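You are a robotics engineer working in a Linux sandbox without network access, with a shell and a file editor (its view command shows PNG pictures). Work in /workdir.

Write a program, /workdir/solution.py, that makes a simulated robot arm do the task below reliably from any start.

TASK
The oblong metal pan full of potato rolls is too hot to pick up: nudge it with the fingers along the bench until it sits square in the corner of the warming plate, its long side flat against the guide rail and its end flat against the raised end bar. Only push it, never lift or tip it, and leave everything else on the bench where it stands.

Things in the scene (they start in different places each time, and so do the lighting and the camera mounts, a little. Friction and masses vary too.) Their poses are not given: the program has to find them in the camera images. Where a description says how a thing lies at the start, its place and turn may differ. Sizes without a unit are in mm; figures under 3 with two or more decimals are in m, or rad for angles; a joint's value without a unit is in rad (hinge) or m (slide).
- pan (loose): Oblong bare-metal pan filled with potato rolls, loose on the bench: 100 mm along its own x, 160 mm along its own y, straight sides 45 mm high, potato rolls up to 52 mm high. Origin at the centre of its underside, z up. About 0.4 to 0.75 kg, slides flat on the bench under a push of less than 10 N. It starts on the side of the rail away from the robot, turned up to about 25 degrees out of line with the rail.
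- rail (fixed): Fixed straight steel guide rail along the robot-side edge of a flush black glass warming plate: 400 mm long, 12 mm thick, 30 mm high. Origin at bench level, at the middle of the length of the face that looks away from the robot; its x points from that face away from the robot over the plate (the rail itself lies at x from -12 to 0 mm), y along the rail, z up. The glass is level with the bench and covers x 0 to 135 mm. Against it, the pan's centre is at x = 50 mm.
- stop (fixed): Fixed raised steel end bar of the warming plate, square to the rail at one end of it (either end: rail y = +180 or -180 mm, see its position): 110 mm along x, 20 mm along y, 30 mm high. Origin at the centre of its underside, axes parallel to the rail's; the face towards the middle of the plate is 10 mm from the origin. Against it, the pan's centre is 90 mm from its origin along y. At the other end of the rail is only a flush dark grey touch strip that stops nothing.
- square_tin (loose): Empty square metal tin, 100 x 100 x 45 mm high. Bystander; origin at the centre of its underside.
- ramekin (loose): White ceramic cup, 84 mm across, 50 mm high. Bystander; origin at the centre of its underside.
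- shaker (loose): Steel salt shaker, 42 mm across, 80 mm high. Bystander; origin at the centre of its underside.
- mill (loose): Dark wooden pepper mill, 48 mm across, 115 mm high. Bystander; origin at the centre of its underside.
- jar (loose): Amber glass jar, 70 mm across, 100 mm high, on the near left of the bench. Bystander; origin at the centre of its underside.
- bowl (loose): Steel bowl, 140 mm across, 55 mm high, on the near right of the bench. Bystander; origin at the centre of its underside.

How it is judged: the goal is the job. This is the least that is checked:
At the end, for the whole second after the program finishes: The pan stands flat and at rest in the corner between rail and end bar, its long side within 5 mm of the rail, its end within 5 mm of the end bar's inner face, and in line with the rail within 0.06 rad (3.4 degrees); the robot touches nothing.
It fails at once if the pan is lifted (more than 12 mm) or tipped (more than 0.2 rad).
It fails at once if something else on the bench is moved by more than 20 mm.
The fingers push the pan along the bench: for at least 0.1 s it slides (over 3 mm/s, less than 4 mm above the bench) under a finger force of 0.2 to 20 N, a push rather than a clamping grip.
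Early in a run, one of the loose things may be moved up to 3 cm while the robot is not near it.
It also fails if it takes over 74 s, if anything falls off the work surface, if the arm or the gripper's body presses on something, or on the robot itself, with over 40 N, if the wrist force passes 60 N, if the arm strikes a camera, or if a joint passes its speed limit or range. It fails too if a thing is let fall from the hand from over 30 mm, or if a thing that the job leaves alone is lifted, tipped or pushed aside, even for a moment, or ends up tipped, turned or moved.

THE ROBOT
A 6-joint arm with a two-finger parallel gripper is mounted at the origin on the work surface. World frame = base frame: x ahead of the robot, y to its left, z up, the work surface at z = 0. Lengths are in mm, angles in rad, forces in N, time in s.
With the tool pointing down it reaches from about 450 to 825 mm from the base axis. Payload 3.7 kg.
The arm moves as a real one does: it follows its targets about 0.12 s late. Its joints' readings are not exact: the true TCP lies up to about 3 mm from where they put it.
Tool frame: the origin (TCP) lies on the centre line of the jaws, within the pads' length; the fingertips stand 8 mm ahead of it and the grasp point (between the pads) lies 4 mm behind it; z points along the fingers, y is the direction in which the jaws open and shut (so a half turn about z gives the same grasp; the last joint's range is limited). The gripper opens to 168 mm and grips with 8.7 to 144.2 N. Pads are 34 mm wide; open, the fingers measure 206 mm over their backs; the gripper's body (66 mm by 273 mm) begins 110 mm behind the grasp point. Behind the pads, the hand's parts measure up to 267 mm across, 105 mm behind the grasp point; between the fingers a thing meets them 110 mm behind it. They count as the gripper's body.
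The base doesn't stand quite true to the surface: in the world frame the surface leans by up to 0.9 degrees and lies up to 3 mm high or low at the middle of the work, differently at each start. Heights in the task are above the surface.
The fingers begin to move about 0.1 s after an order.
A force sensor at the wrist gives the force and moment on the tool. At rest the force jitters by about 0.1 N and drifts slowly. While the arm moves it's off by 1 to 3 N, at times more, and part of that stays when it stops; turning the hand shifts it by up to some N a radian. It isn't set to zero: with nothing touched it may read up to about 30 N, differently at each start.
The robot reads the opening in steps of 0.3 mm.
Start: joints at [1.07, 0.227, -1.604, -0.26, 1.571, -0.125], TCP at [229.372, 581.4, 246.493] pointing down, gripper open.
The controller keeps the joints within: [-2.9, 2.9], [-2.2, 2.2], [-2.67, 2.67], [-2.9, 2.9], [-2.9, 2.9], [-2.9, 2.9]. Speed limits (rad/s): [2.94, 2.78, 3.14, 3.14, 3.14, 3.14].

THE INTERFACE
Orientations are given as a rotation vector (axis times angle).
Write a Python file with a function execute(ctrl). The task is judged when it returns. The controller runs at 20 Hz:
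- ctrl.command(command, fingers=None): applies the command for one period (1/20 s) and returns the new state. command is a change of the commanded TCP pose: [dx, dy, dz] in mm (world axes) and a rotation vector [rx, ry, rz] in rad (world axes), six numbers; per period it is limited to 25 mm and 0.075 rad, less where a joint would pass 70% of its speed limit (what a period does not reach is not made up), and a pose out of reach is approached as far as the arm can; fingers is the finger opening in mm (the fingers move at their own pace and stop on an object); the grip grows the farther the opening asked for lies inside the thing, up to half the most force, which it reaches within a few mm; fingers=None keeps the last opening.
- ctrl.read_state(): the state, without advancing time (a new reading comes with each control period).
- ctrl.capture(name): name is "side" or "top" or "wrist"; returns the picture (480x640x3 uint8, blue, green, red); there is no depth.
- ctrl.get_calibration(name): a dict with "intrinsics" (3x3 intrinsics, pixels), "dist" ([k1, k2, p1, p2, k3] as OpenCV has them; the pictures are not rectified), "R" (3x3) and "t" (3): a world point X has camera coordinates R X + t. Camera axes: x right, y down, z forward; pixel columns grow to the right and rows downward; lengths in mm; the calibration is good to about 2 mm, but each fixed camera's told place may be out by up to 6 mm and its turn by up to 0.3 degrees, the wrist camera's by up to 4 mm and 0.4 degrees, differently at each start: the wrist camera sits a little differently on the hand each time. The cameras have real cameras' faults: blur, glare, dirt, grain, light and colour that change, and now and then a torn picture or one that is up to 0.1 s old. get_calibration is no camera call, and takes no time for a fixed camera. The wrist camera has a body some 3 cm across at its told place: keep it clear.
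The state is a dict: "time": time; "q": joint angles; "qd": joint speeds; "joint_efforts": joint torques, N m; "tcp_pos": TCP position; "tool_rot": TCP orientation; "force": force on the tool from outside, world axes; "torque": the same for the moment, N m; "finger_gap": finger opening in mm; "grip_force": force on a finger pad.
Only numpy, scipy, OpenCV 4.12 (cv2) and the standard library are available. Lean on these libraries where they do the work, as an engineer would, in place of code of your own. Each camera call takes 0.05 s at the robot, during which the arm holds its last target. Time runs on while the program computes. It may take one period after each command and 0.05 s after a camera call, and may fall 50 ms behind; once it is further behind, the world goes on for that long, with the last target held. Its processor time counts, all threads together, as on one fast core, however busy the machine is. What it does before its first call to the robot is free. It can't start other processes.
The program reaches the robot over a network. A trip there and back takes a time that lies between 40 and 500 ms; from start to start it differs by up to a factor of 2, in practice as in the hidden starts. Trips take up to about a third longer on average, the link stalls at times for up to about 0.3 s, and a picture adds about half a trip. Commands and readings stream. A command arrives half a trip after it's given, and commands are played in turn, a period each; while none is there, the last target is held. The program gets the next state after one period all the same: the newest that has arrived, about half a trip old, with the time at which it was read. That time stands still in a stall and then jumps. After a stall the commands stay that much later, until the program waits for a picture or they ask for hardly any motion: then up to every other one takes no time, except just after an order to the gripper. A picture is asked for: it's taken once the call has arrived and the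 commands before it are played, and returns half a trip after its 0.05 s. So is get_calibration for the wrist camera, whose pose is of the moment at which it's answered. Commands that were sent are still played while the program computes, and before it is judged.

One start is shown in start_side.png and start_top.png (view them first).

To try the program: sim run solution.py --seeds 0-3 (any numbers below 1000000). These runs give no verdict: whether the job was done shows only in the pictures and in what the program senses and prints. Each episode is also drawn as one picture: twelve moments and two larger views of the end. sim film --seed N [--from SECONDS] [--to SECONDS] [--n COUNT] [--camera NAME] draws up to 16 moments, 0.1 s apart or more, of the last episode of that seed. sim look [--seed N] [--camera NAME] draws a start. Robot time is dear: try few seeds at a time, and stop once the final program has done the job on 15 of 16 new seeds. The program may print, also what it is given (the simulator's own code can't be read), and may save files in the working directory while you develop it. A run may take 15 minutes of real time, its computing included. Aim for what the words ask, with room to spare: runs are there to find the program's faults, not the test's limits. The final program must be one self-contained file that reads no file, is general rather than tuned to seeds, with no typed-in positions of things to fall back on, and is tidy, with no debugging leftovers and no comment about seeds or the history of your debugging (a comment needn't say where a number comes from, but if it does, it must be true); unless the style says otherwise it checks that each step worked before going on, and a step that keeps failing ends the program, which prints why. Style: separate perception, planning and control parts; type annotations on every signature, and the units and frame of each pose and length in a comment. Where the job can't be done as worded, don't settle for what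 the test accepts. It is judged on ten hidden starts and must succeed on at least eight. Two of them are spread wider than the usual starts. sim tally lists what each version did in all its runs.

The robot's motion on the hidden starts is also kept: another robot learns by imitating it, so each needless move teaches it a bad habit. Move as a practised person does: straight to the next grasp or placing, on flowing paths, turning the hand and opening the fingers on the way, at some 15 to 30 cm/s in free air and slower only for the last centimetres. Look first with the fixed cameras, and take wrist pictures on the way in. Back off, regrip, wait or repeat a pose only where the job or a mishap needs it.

View /workdir/start_side.png

View /workdir/start_top.png

```bash
cd /workdir; ls -la; sim --help; sim run --help; sim look --help; sim film --help; nproc; python3 -V
```

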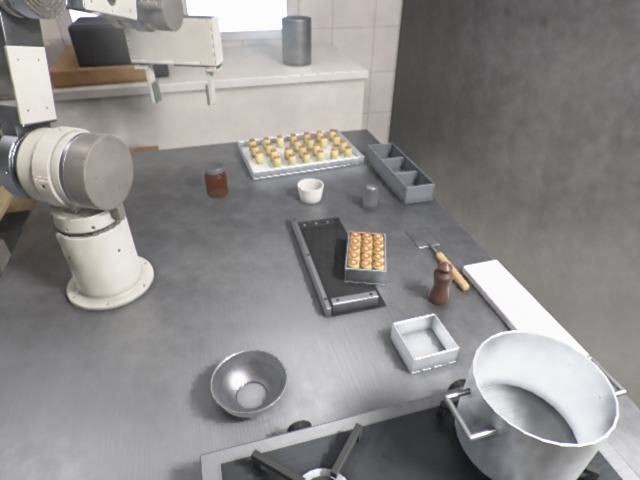

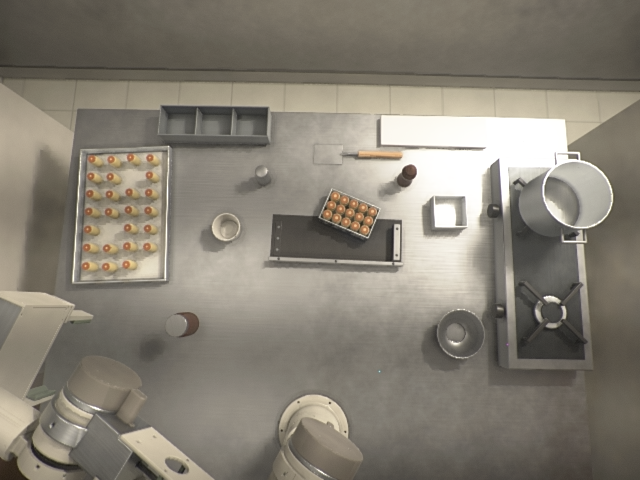

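```text
total 700
drwxr-xr-x  3 agent agent   4096 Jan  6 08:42 .
drwxr-xr-x 23 root  root    4096 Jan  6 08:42 ..
drwxr-xr-x  2 agent agent   4096 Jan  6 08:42 pics
-rw-r--r--  1 agent agent 345789 Jan  1  1970 start_side.png
-rw-r--r--  1 agent agent 353594 Jan  1  1970 start_top.png
usage: sim [-h] {run,look,film,tally} ...

positional arguments:
  {run,look,film,tally}

options:
  -h, --help            show this help message and exit
usage: sim run [-h] [--seeds SEEDS] [--film] program

positional arguments:
  program

options:
  -h, --help     show this help message and exit
  --seeds SEEDS
  --film
usage: sim look [-h] [--seed SEED] [--camera CAMERA]

options:
  -h, --help       show this help message and exit
  --seed SEED
  --camera CAMERA
usage: sim film [-h] [--seed SEED] [--from START] [--to STOP] [--n N]
                [--camera CAMERA]

options:
  -h, --help       show this help message and exit
  --seed SEED
  --from START
  --to STOP
  --n N
  --camera CAMERA
4
Python 3.13.15
```

```bash
cd /workdir; for s in 0 1 2 3 4 5; do sim look --seed $s --camera top; done; sim look --seed 0 --camera wrist; sim look --seed 0; ls pics; sim tally
```

```text
picture: /workdir/pics/look_1.png
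picture: /workdir/pics/look_2.png
picture: /workdir/pics/look_3.png
picture: /workdir/pics/look_4.png
picture: /workdir/pics/look_5.png
picture: /workdir/pics/look_6.png
picture: /workdir/pics/look_7.png
picture: /workdir/pics/look_8.png
look_1.png
look_2.png
look_3.png
look_4.png
look_5.png
look_6.png
look_7.png
look_8.png
no runs yet
```

```bash
cd /workdir; python3 -c "
import cv2,numpy as np
I=[cv2.imread(f'pics/look_{i}.png') for i in range(1,9)]
print([i.shape for i in I])
I=[cv2.resize(i,(640,480)) for i in I]
cv2.imwrite('m.png',np.vstack([np.hstack(I[i:i+2]) for i in (0,2,4,6)]))"
```

View /workdir/m.png

```text
[(480, 640, 3), (480, 640, 3), (480, 640, 3), (480, 640, 3), (480, 640, 3), (480, 640, 3), (480, 640, 3), (480, 640, 3)]
```

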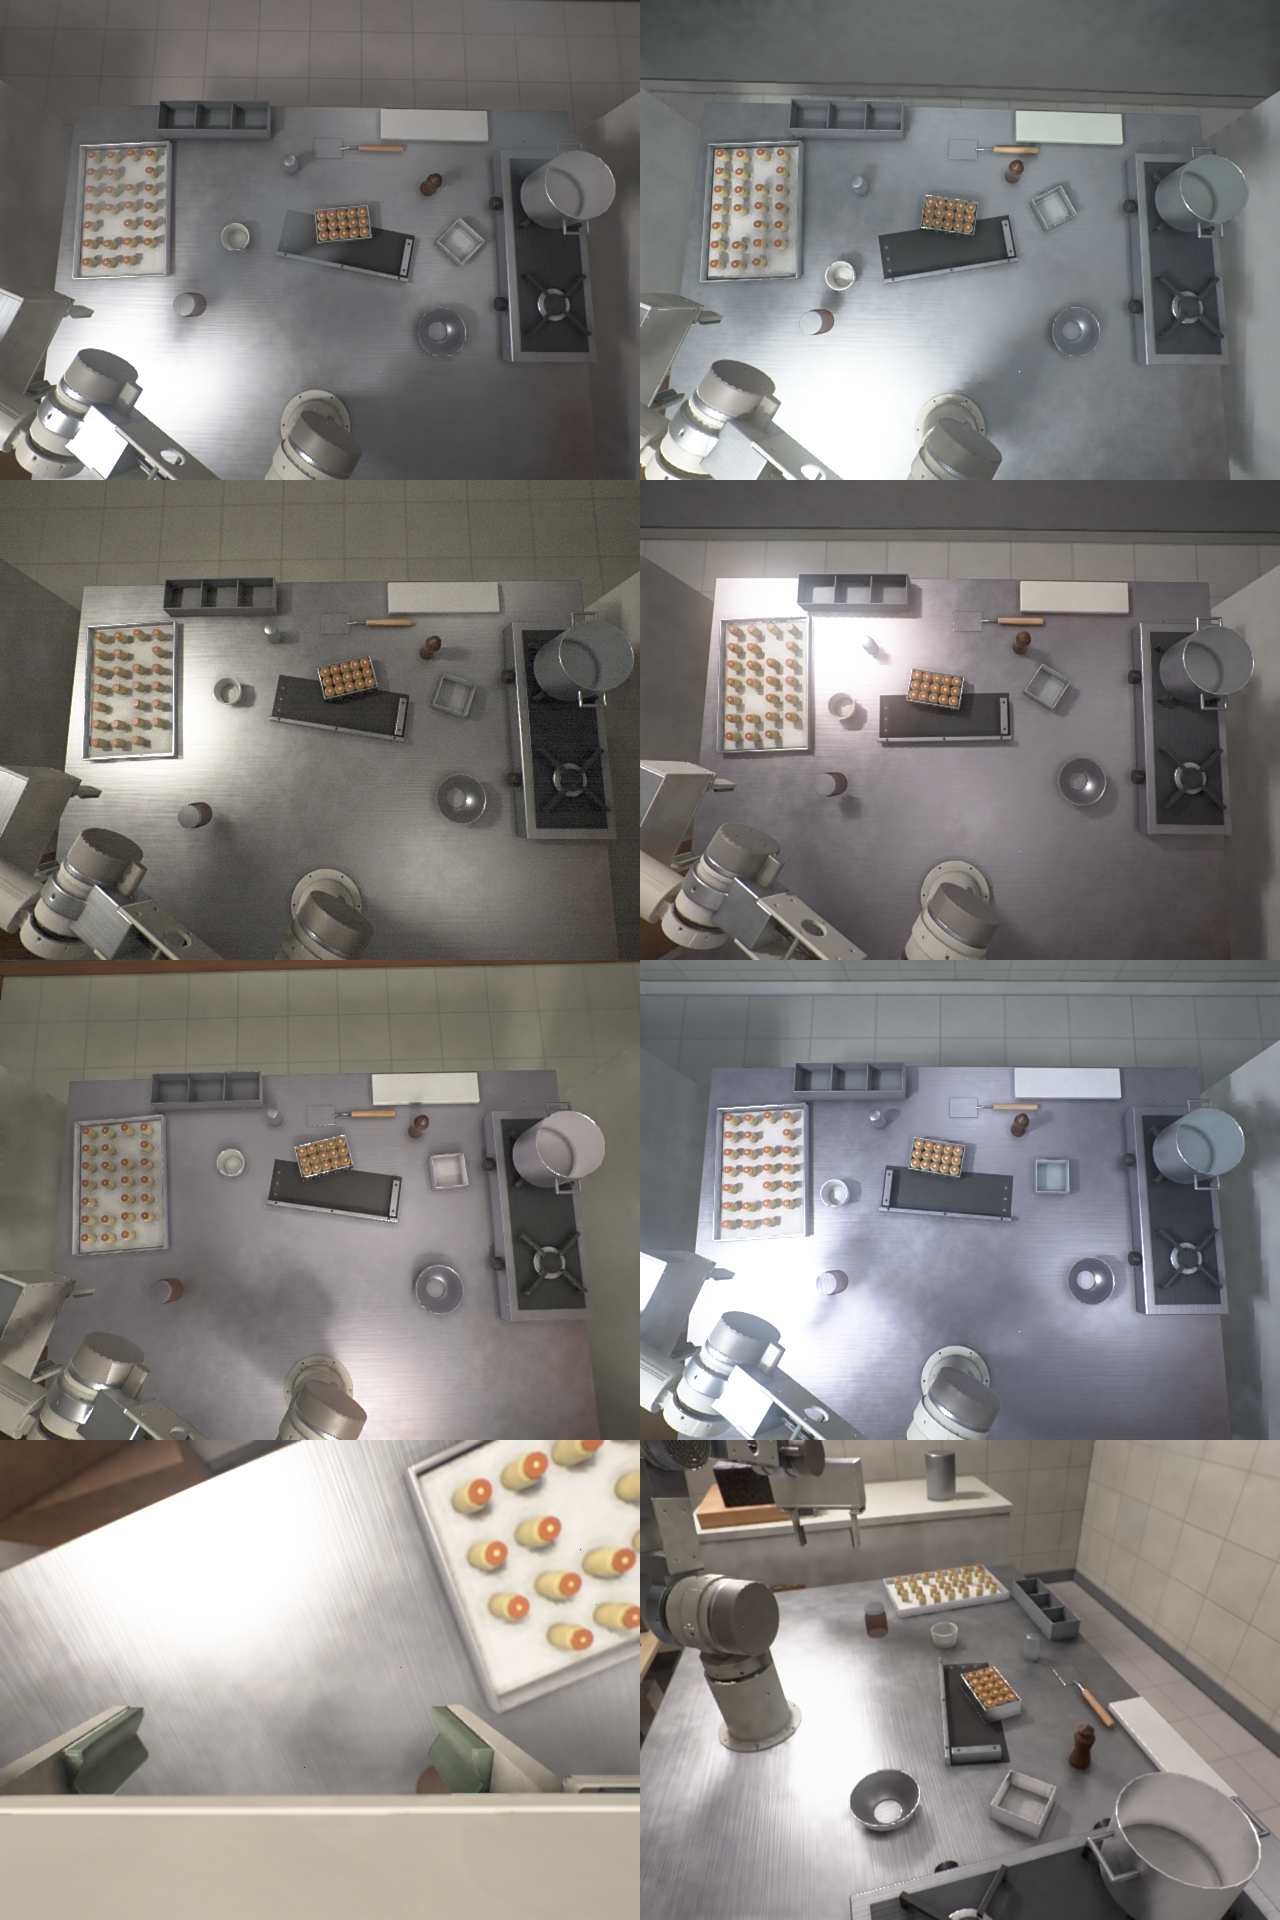

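```bash
cd /workdir; mkdir -p data; cat > probe.py <<'E'
import numpy as np, cv2, pickle, glob, time
from scipy.spatial.transform import Rotation as Rot
def execute(ctrl):
    D={}
    s=ctrl.read_state(); D['s0']=s
    for n in ('top','side','wrist'):
        D[n]=ctrl.capture(n); D[n+'_c']=ctrl.get_calibration(n); print(n,ctrl.read_state()['time'])
    p=np.array(s['tcp_pos']); R=Rot.from_rotvec(s['tool_rot'])
    print(s); print(R.as_matrix())
    c=D['wrist_c']; Rc=np.array(c['R']); C=-Rc.T@np.array(c['t'])
    print('cam in tool',R.inv().apply(C-p), R.inv().as_matrix()@Rc.T)
    for n in ('top','side','wrist'):
        c=D[n+'_c']; print(n,c['intrinsics'],c['dist'],-np.array(c['R']).T@np.array(c['t']),np.array(c['R'])[2])
    Rm=R.as_matrix(); sx=np.sign(Rm[0,0]+Rm[1,0])
    Rg=Rot.from_matrix(np.diag([sx,-sx,-1.]))
    goal=np.array([560,0,200.]); rv=(Rg*R.inv()).as_rotvec()
    N=60; u=np.linspace(0,1,N+1); u=u*u*(3-2*u); log=[]
    for k in range(N):
        s=ctrl.command(np.r_[(goal-p),rv]*(u[k+1]-u[k]),fingers=90); log.append(s)
    for k in range(10): log.append(ctrl.command(np.zeros(6)))
    D['log']=log; D['u']=u; D['goal']=goal
    for n in ('wrist','top','side'):
        D[n+'2']=ctrl.capture(n); D[n+'2_c']=ctrl.get_calibration(n)
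    D['s2']=ctrl.read_state(); print(D['s2'])
    pickle.dump(D,open('data/p%03d.pkl'%len(glob.glob('data/p*.pkl')),'wb'))
E
sim run probe.py --seeds 0; ls data pics
```

```bash
cd /workdir; mkdir -p looks; time for s in $(seq 6 41); do f=$(sim look --seed $s --camera top | awk '{print $2}'); cp $f looks/top$s.png; done; python3 -c "
import cv2,numpy as np
I=[cv2.imread(f'looks/top{i}.png')[110:330,180:500] for i in range(6,42)]
cv2.imwrite('m.png',np.vstack([np.hstack(I[i:i+6]) for i in range(0,36,6)]))"
```

View /workdir/m.png

```text
seed 0: ran (6.18 s)
  peaks (forces smoothed over 0.04 s; joint_speed as a share of its limit): {'wrist_N': 1.16, 'joint_speed': 0.24}
  printed:
    top 0.1417
    side 0.375
    wrist 0.6667
    {'time': 0.0, 'q': array([ 1.06989923,  0.22662398, -1.60423301, -0.25952277,  1.57080271,
           -0.12510615]), 'qd': array([ 0.00034735, -0.00033022,  0.00011162, -0.00012765, -0.00069963,
           -0.00011886]), 'joint_efforts': array([-9.78339047e-02, -4.99474234e+01,  3.70020669e+01, -8.79630016e+00,
           -2.41109617e-02,  1.10146319e-02]), 'tcp_pos': array([229.29470789, 581.25978686, 246.35017002]), 'tool_rot': array([ 2.59709241e+00,  1.76726137e+00, -7.56902758e-04]), 'force': array([  5.0903656 ,   9.81811185, -16.44753306]), 'torque': array([ 0.23813674, -0.30039015, -0.10415912]), 'grip_force': 0.0, 'finger_gap': 167.895}
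    [[ 3.67008331e-01  9.30217617e-01 -2.63907720e-04]
     [ 9.30217502e-01 -3.67008419e-01 -4.68755036e-04]
     [-5.32900548e-04 -7.34545769e-05 -9.99999855e-01]]
    cam in tool [  81.91019022   19.70688376 -212.17872582] [[ 3.34770295e-04 -9.69857949e-01 -2.43670774e-01]
     [ 9.99999937e-01  3.52777173e-04 -3.02599729e-05]
     [ 1.15309362e-04 -2.43670749e-01  9.69858007e-01]]
    top [[391.97   0.   324.31]
     [  0.   391.51 243.04]
     [  0.     0.     1.  ]] [-5.293e-02  5.821e-02  7.000e-05  2.400e-04 -1.911e-02] [ 348.41772331  -30.19483656 1180.91646912] [ 0.14956668  0.0096106  -0.98870493]
    side [[435.7    0.   324.36]
     [  0.   435.16 240.75]
     [  0.     0.     1.  ]] [-0.05472  0.05893 -0.00073  0.0007  -0.01938] [ 279.25624749 -919.09049307  724.67989058] [ 0.21056375  0.77595419 -0.59460744]
    wrist [[392.94   0.   317.83]
     [  0.   392.35 243.05]
     [  0.     0.     1.  ]] [-0.05118  0.06242  0.00037  0.00159 -0.02186] [277.74411618 650.32094697 458.4837676 ] [-0.08971331 -0.22711034 -0.96972801]
    {'time': 4.8333, 'q': array([-0.13944847,  0.0867498 , -1.91984746, -0.43632536,  1.57080322,
           -0.13946351]), 'qd': array([ 1.01915094e-06,  1.33775905e-03, -5.85133530e-04, -1.62357750e-03,
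           -6.24227004e-04, -1.41035064e-04]), 'joint_efforts': array([ -3.29052365, -31.25658748,  35.6771282 ,  -9.95529935,
            -0.09494291,   0.28639589]), 'tcp_pos': array([5.60062431e+02, 1.56651684e-01, 2.00145738e+02]), 'tool_rot': array([3.14152647e+00, 2.36350702e-05, 8.17267282e-04]), 'force': array([  6.22092676,   8.53848089, -16.45816993]), 'torque': array([ 0.13627707, -0.17840609, -0.01302768]), 'grip_force': 0.0, 'finger_gap': 90.09}
seed 0 drawn, picture: /workdir/pics/film_1_0.png
1 run
data:
p000.pkl

pics:
film_1_0.png
look_1.png
look_2.png
look_3.png
look_4.png
look_5.png
look_6.png
look_7.png
look_8.png
```

```text

real	3m0.154s
user	0m1.439s
sys	0m0.413s
```

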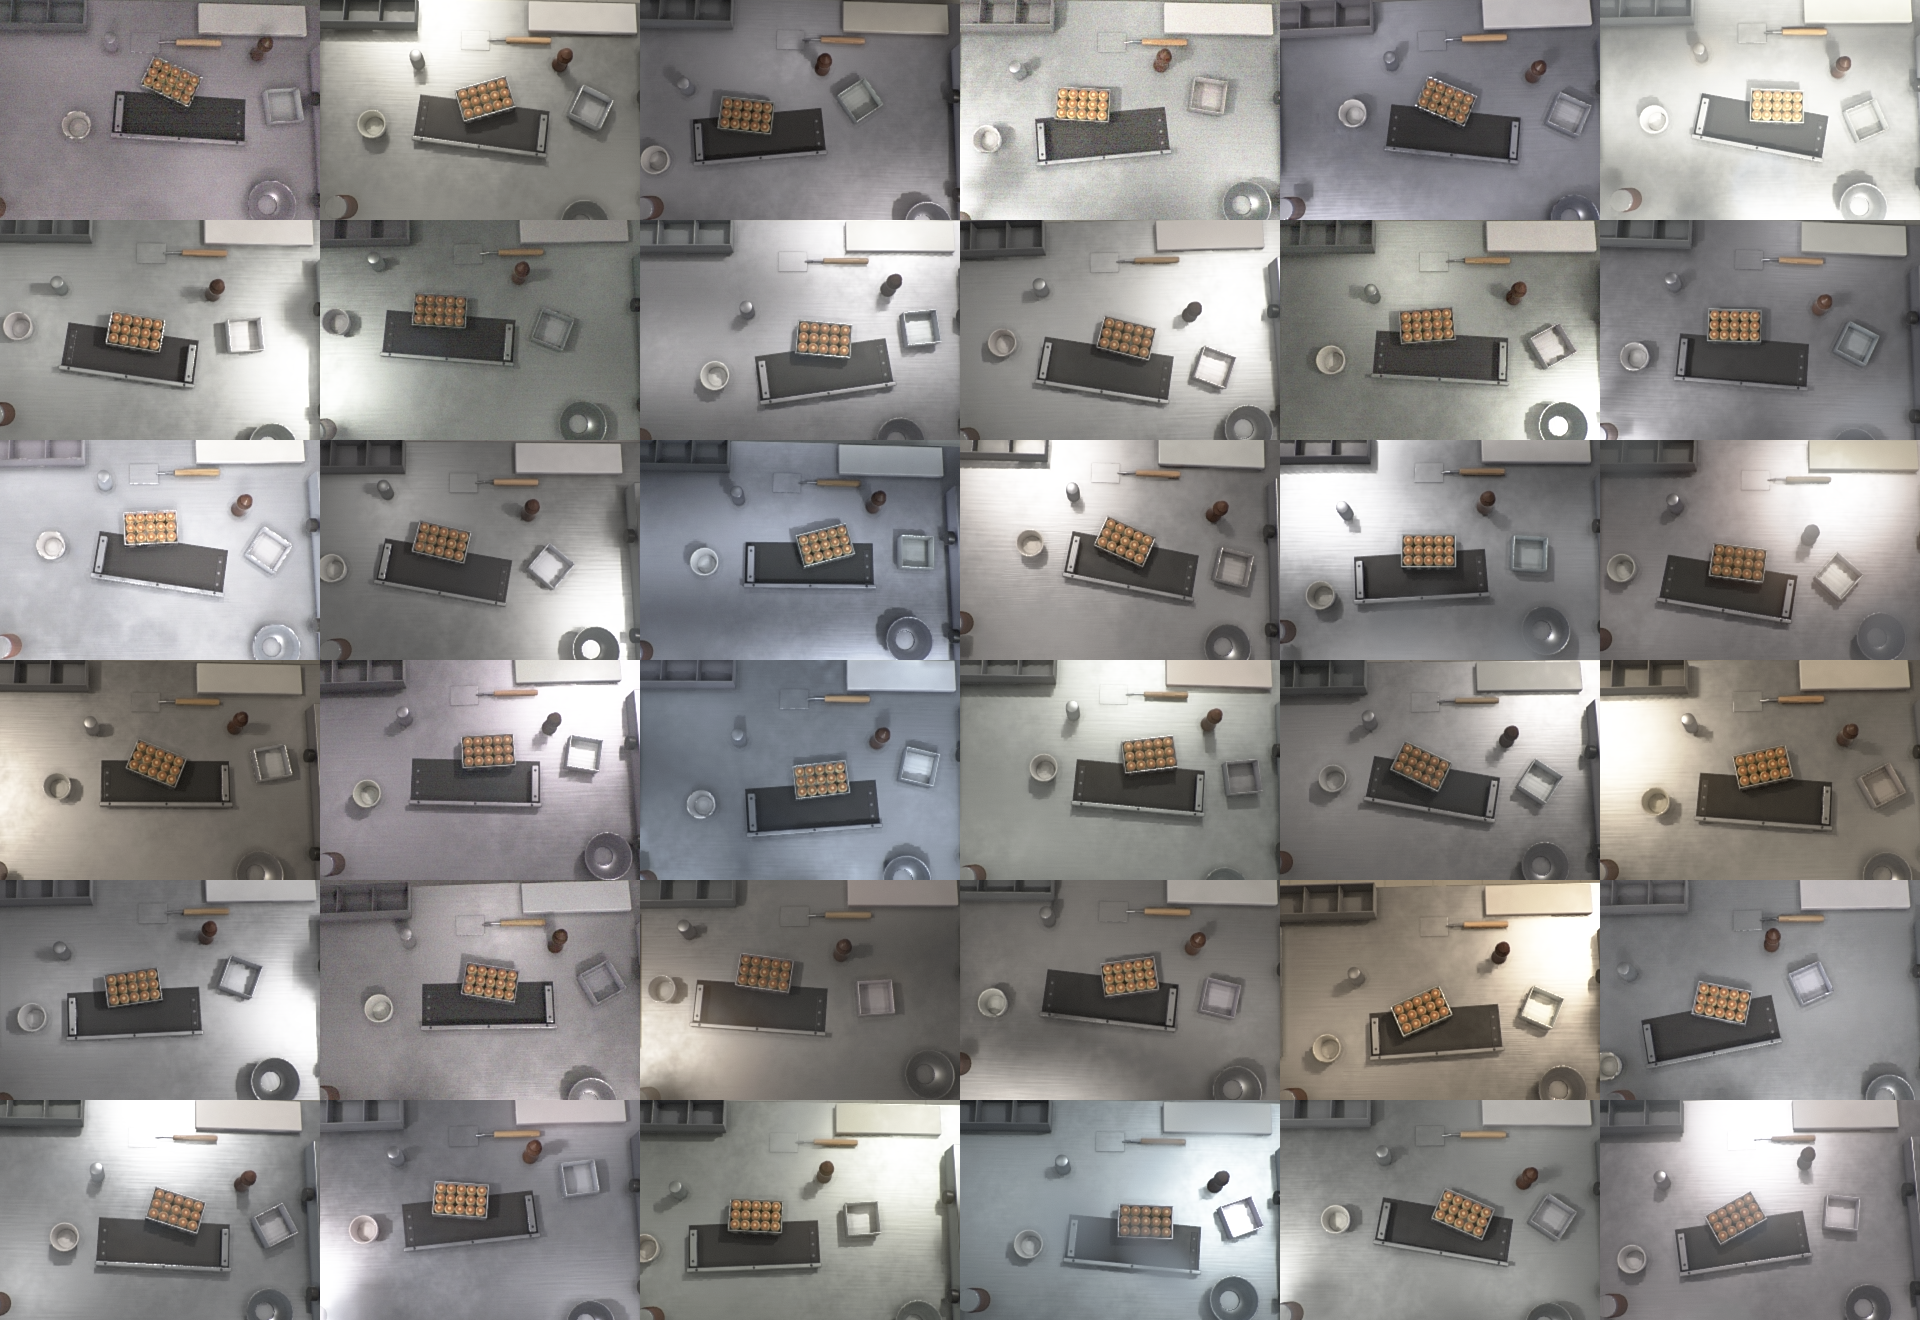

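```bash
cd /workdir; python3 -c "
import cv2,numpy as np,pickle
D=pickle.load(open('data/p000.pkl','rb'))
z=lambda i,x,y:cv2.resize(i[y:y+160,x:x+213],(960,720),interpolation=cv2.INTER_CUBIC)
cv2.imwrite('m.png',np.vstack([np.hstack([cv2.resize(D['wrist2'],(960,720),interpolation=cv2.INTER_CUBIC),cv2.resize(D['top2'],(960,720))]),np.hstack([z(D['top'],240,150),cv2.resize(D['side2'][40:340,130:530],(960,720),interpolation=cv2.INTER_CUBIC)])]))
for k,s in enumerate(D['log']): print(k,round(s['time'],3),np.round(s['tcp_pos'],1),round(581.26*(1-D['u'][min(k+1,60)]),1),np.round(s['force'],1),s['finger_gap'])
"
```

View /workdir/m.png

View /workdir/pics/film_1_0.png

```text
0 0.708 [229.3 581.3 246.4] 580.8 [  5.    9.7 -16.5] 167.895
1 0.717 [229.3 581.3 246.4] 579.4 [  5.1   9.8 -16.4] 167.895
2 0.817 [229.3 581.3 246.4] 577.0 [  5.    9.6 -16.5] 167.895
3 0.85 [229.3 581.3 246.4] 573.9 [  5.1   9.7 -16.6] 167.895
4 0.908 [229.4 581.2 246.7] 569.8 [  4.8  10.3 -16.2] 165.438
5 0.95 [229.8 580.6 246.8] 565.0 [  4.5  10.4 -16.1] 160.524
6 1.008 [230.9 578.5 246.4] 559.4 [  4.7  11.1 -16.6] 152.33400000000003
7 1.067 [232.7 575.  245.8] 553.0 [  4.3  11.3 -16.6] 143.598
8 1.117 [234.9 570.9 245.4] 545.9 [  4.1  11.1 -16.8] 135.681
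9 1.167 [237.7 566.2 245. ] 538.2 [  4.7  10.7 -16.9] 128.037
10 1.217 [241.  560.6 244.7] 529.8 [  5.2  10.9 -17. ] 120.12
11 1.267 [244.7 554.4 244.4] 520.8 [  4.5  10.8 -16.5] 112.47600000000001
12 1.317 [248.7 547.5 244. ] 511.2 [  4.   10.7 -16.9] 104.55900000000001
13 1.367 [253.  539.9 243.5] 501.1 [  4.6  11.7 -16.8] 96.915
14 1.417 [257.7 531.7 242.9] 490.4 [  4.5  10.6 -17. ] 92.27400000000002
15 1.467 [262.7 522.9 242.3] 479.3 [  4.9  10.5 -16.6] 90.909
16 1.517 [268.1 513.5 241.6] 467.7 [  5.1  11.1 -16.6] 90.36300000000001
17 1.567 [273.8 503.6 240.8] 455.7 [  4.4  10.5 -16.5] 90.09
18 1.617 [279.8 493.1 240.1] 443.3 [  4.8  10.8 -16. ] 90.09
19 1.65 [283.9 485.8 239.5] 430.6 [  5.3  11.  -15.9] 90.09
20 1.717 [292.5 470.7 238.4] 417.5 [  5.5  11.2 -16.6] 90.09
21 1.758 [298.2 460.8 237.7] 404.1 [  5.   10.6 -17.1] 90.09
22 1.808 [305.1 448.6 236.7] 390.5 [  5.   10.6 -17. ] 90.09
23 1.867 [313.5 433.9 235.6] 376.7 [  5.6  10.  -16.5] 90.09
24 1.917 [320.9 421.  234.7] 362.6 [  6.   10.  -16.1] 90.09
25 1.967 [328.5 407.7 233.7] 348.4 [  6.1   9.5 -16.7] 90.09
26 2.017 [336.2 394.2 232.7] 334.1 [  5.5   9.9 -16.3] 90.09
27 2.058 [342.7 382.7 231.8] 319.6 [  5.6   9.9 -16.4] 90.09
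28 2.117 [352.  366.4 230.6] 305.2 [  5.    9.6 -15.8] 90.09
29 2.158 [358.7 354.7 229.7] 290.6 [  5.7   9.  -17. ] 90.09
30 2.208 [366.5 341.  228.7] 276.1 [  4.5   9.3 -16.4] 90.09
31 2.267 [375.5 325.3 227.5] 261.6 [  5.4  10.4 -15.8] 90.09
32 2.317 [383.4 311.4 226.4] 247.2 [  5.3  10.8 -15.4] 90.09
33 2.367 [391.5 297.1 225.2] 232.8 [  5.2   9.8 -16.9] 90.09
34 2.417 [399.8 282.6 224. ] 218.6 [  6.1   9.7 -16.5] 90.09
35 2.467 [408.  268.  222.9] 204.6 [  6.    9.7 -16.4] 90.09
36 2.517 [416.3 253.5 221.8] 190.8 [  5.5   9.1 -16.7] 90.09
37 2.567 [424.5 239.1 220.8] 177.1 [  6.1   9.  -16.1] 90.09
38 2.6 [429.9 229.5 220.3] 163.8 [  5.7   8.5 -16.7] 90.09
39 2.658 [439.4 213.  219.3] 150.7 [  6.4   9.3 -16. ] 90.09
40 2.717 [448.3 196.6 217.7] 137.9 [  6.5  10.2 -17.2] 90.09
41 2.767 [455.6 182.7 216. ] 125.6 [  6.8  10.1 -17.7] 90.09
42 2.817 [463.1 169.2 214.7] 113.5 [  6.4   9.1 -16.7] 90.09
43 2.867 [470.6 156.  213.6] 102.0 [  6.4   8.3 -16.3] 90.09
44 2.908 [476.7 145.2 212.7] 90.8 [  6.8   8.3 -16.7] 90.09
45 2.967 [485.  130.5 211.5] 80.2 [  6.7   9.  -16. ] 90.09
46 3.017 [491.9 118.3 210.5] 70.0 [  6.    7.3 -15.7] 90.09
47 3.058 [497.4 108.4 209.7] 60.5 [  6.8   8.6 -15.8] 90.09
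48 3.117 [504.9  95.1 208.5] 51.4 [  6.9   8.5 -16.9] 90.09
49 3.158 [510.   86.  207.8] 43.1 [  6.2   8.4 -17. ] 90.09
50 3.217 [516.8  73.8 206.7] 35.3 [  6.3   7.7 -16. ] 90.09
51 3.258 [521.5  65.6 206. ] 28.2 [  7.    8.5 -16.4] 90.09
52 3.317 [527.6  54.7 205.1] 21.9 [  7.2   7.2 -16.6] 90.09
53 3.358 [531.7  47.4 204.4] 16.3 [  6.5   7.5 -16.9] 90.09
54 3.417 [537.   38.  203.6] 11.4 [  5.9   7.8 -16.3] 90.09
55 3.458 [540.6  31.9 203.1] 7.4 [  6.6   8.2 -16.3] 90.09
56 3.517 [545.3  24.2 202.5] 4.2 [  7.    8.2 -16.9] 90.09
57 3.558 [548.2  19.4 202. ] 1.9 [  7.1   7.2 -16.8] 90.09
58 3.617 [551.8  13.5 201.3] 0.5 [  6.6   7.6 -17.2] 90.09
59 3.667 [554.3   9.4 200.8] 0.0 [  6.6   7.8 -16.7] 90.09
60 3.717 [556.4   6.  200.4] 0.0 [  6.7   7.7 -16.8] 90.09
61 3.767 [557.9   3.4 200.1] 0.0 [  6.9   7.6 -16.5] 90.09
62 3.808 [558.8   1.9 200. ] 0.0 [  6.9   7.5 -16.9] 90.09
63 3.858 [559.5   0.9 199.9] 0.0 [  6.7   7.7 -16.5] 90.09
64 3.917 [559.8   0.6 200.1] 0.0 [  6.5   8.3 -16.8] 90.09
65 3.967 [559.9   0.6 200.2] 0.0 [  6.3   8.6 -16.6] 90.09
66 4.008 [559.9   0.6 200.2] 0.0 [  6.3   8.8 -16.5] 90.09
67 4.058 [5.599e+02 5.000e-01 2.003e+02] 0.0 [  6.3   8.7 -16.4] 90.09
68 4.117 [5.600e+02 5.000e-01 2.003e+02] 0.0 [  6.3   8.5 -16.5] 90.09
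69 4.158 [5.600e+02 5.000e-01 2.003e+02] 0.0 [  6.3   8.4 -16.4] 90.09
```

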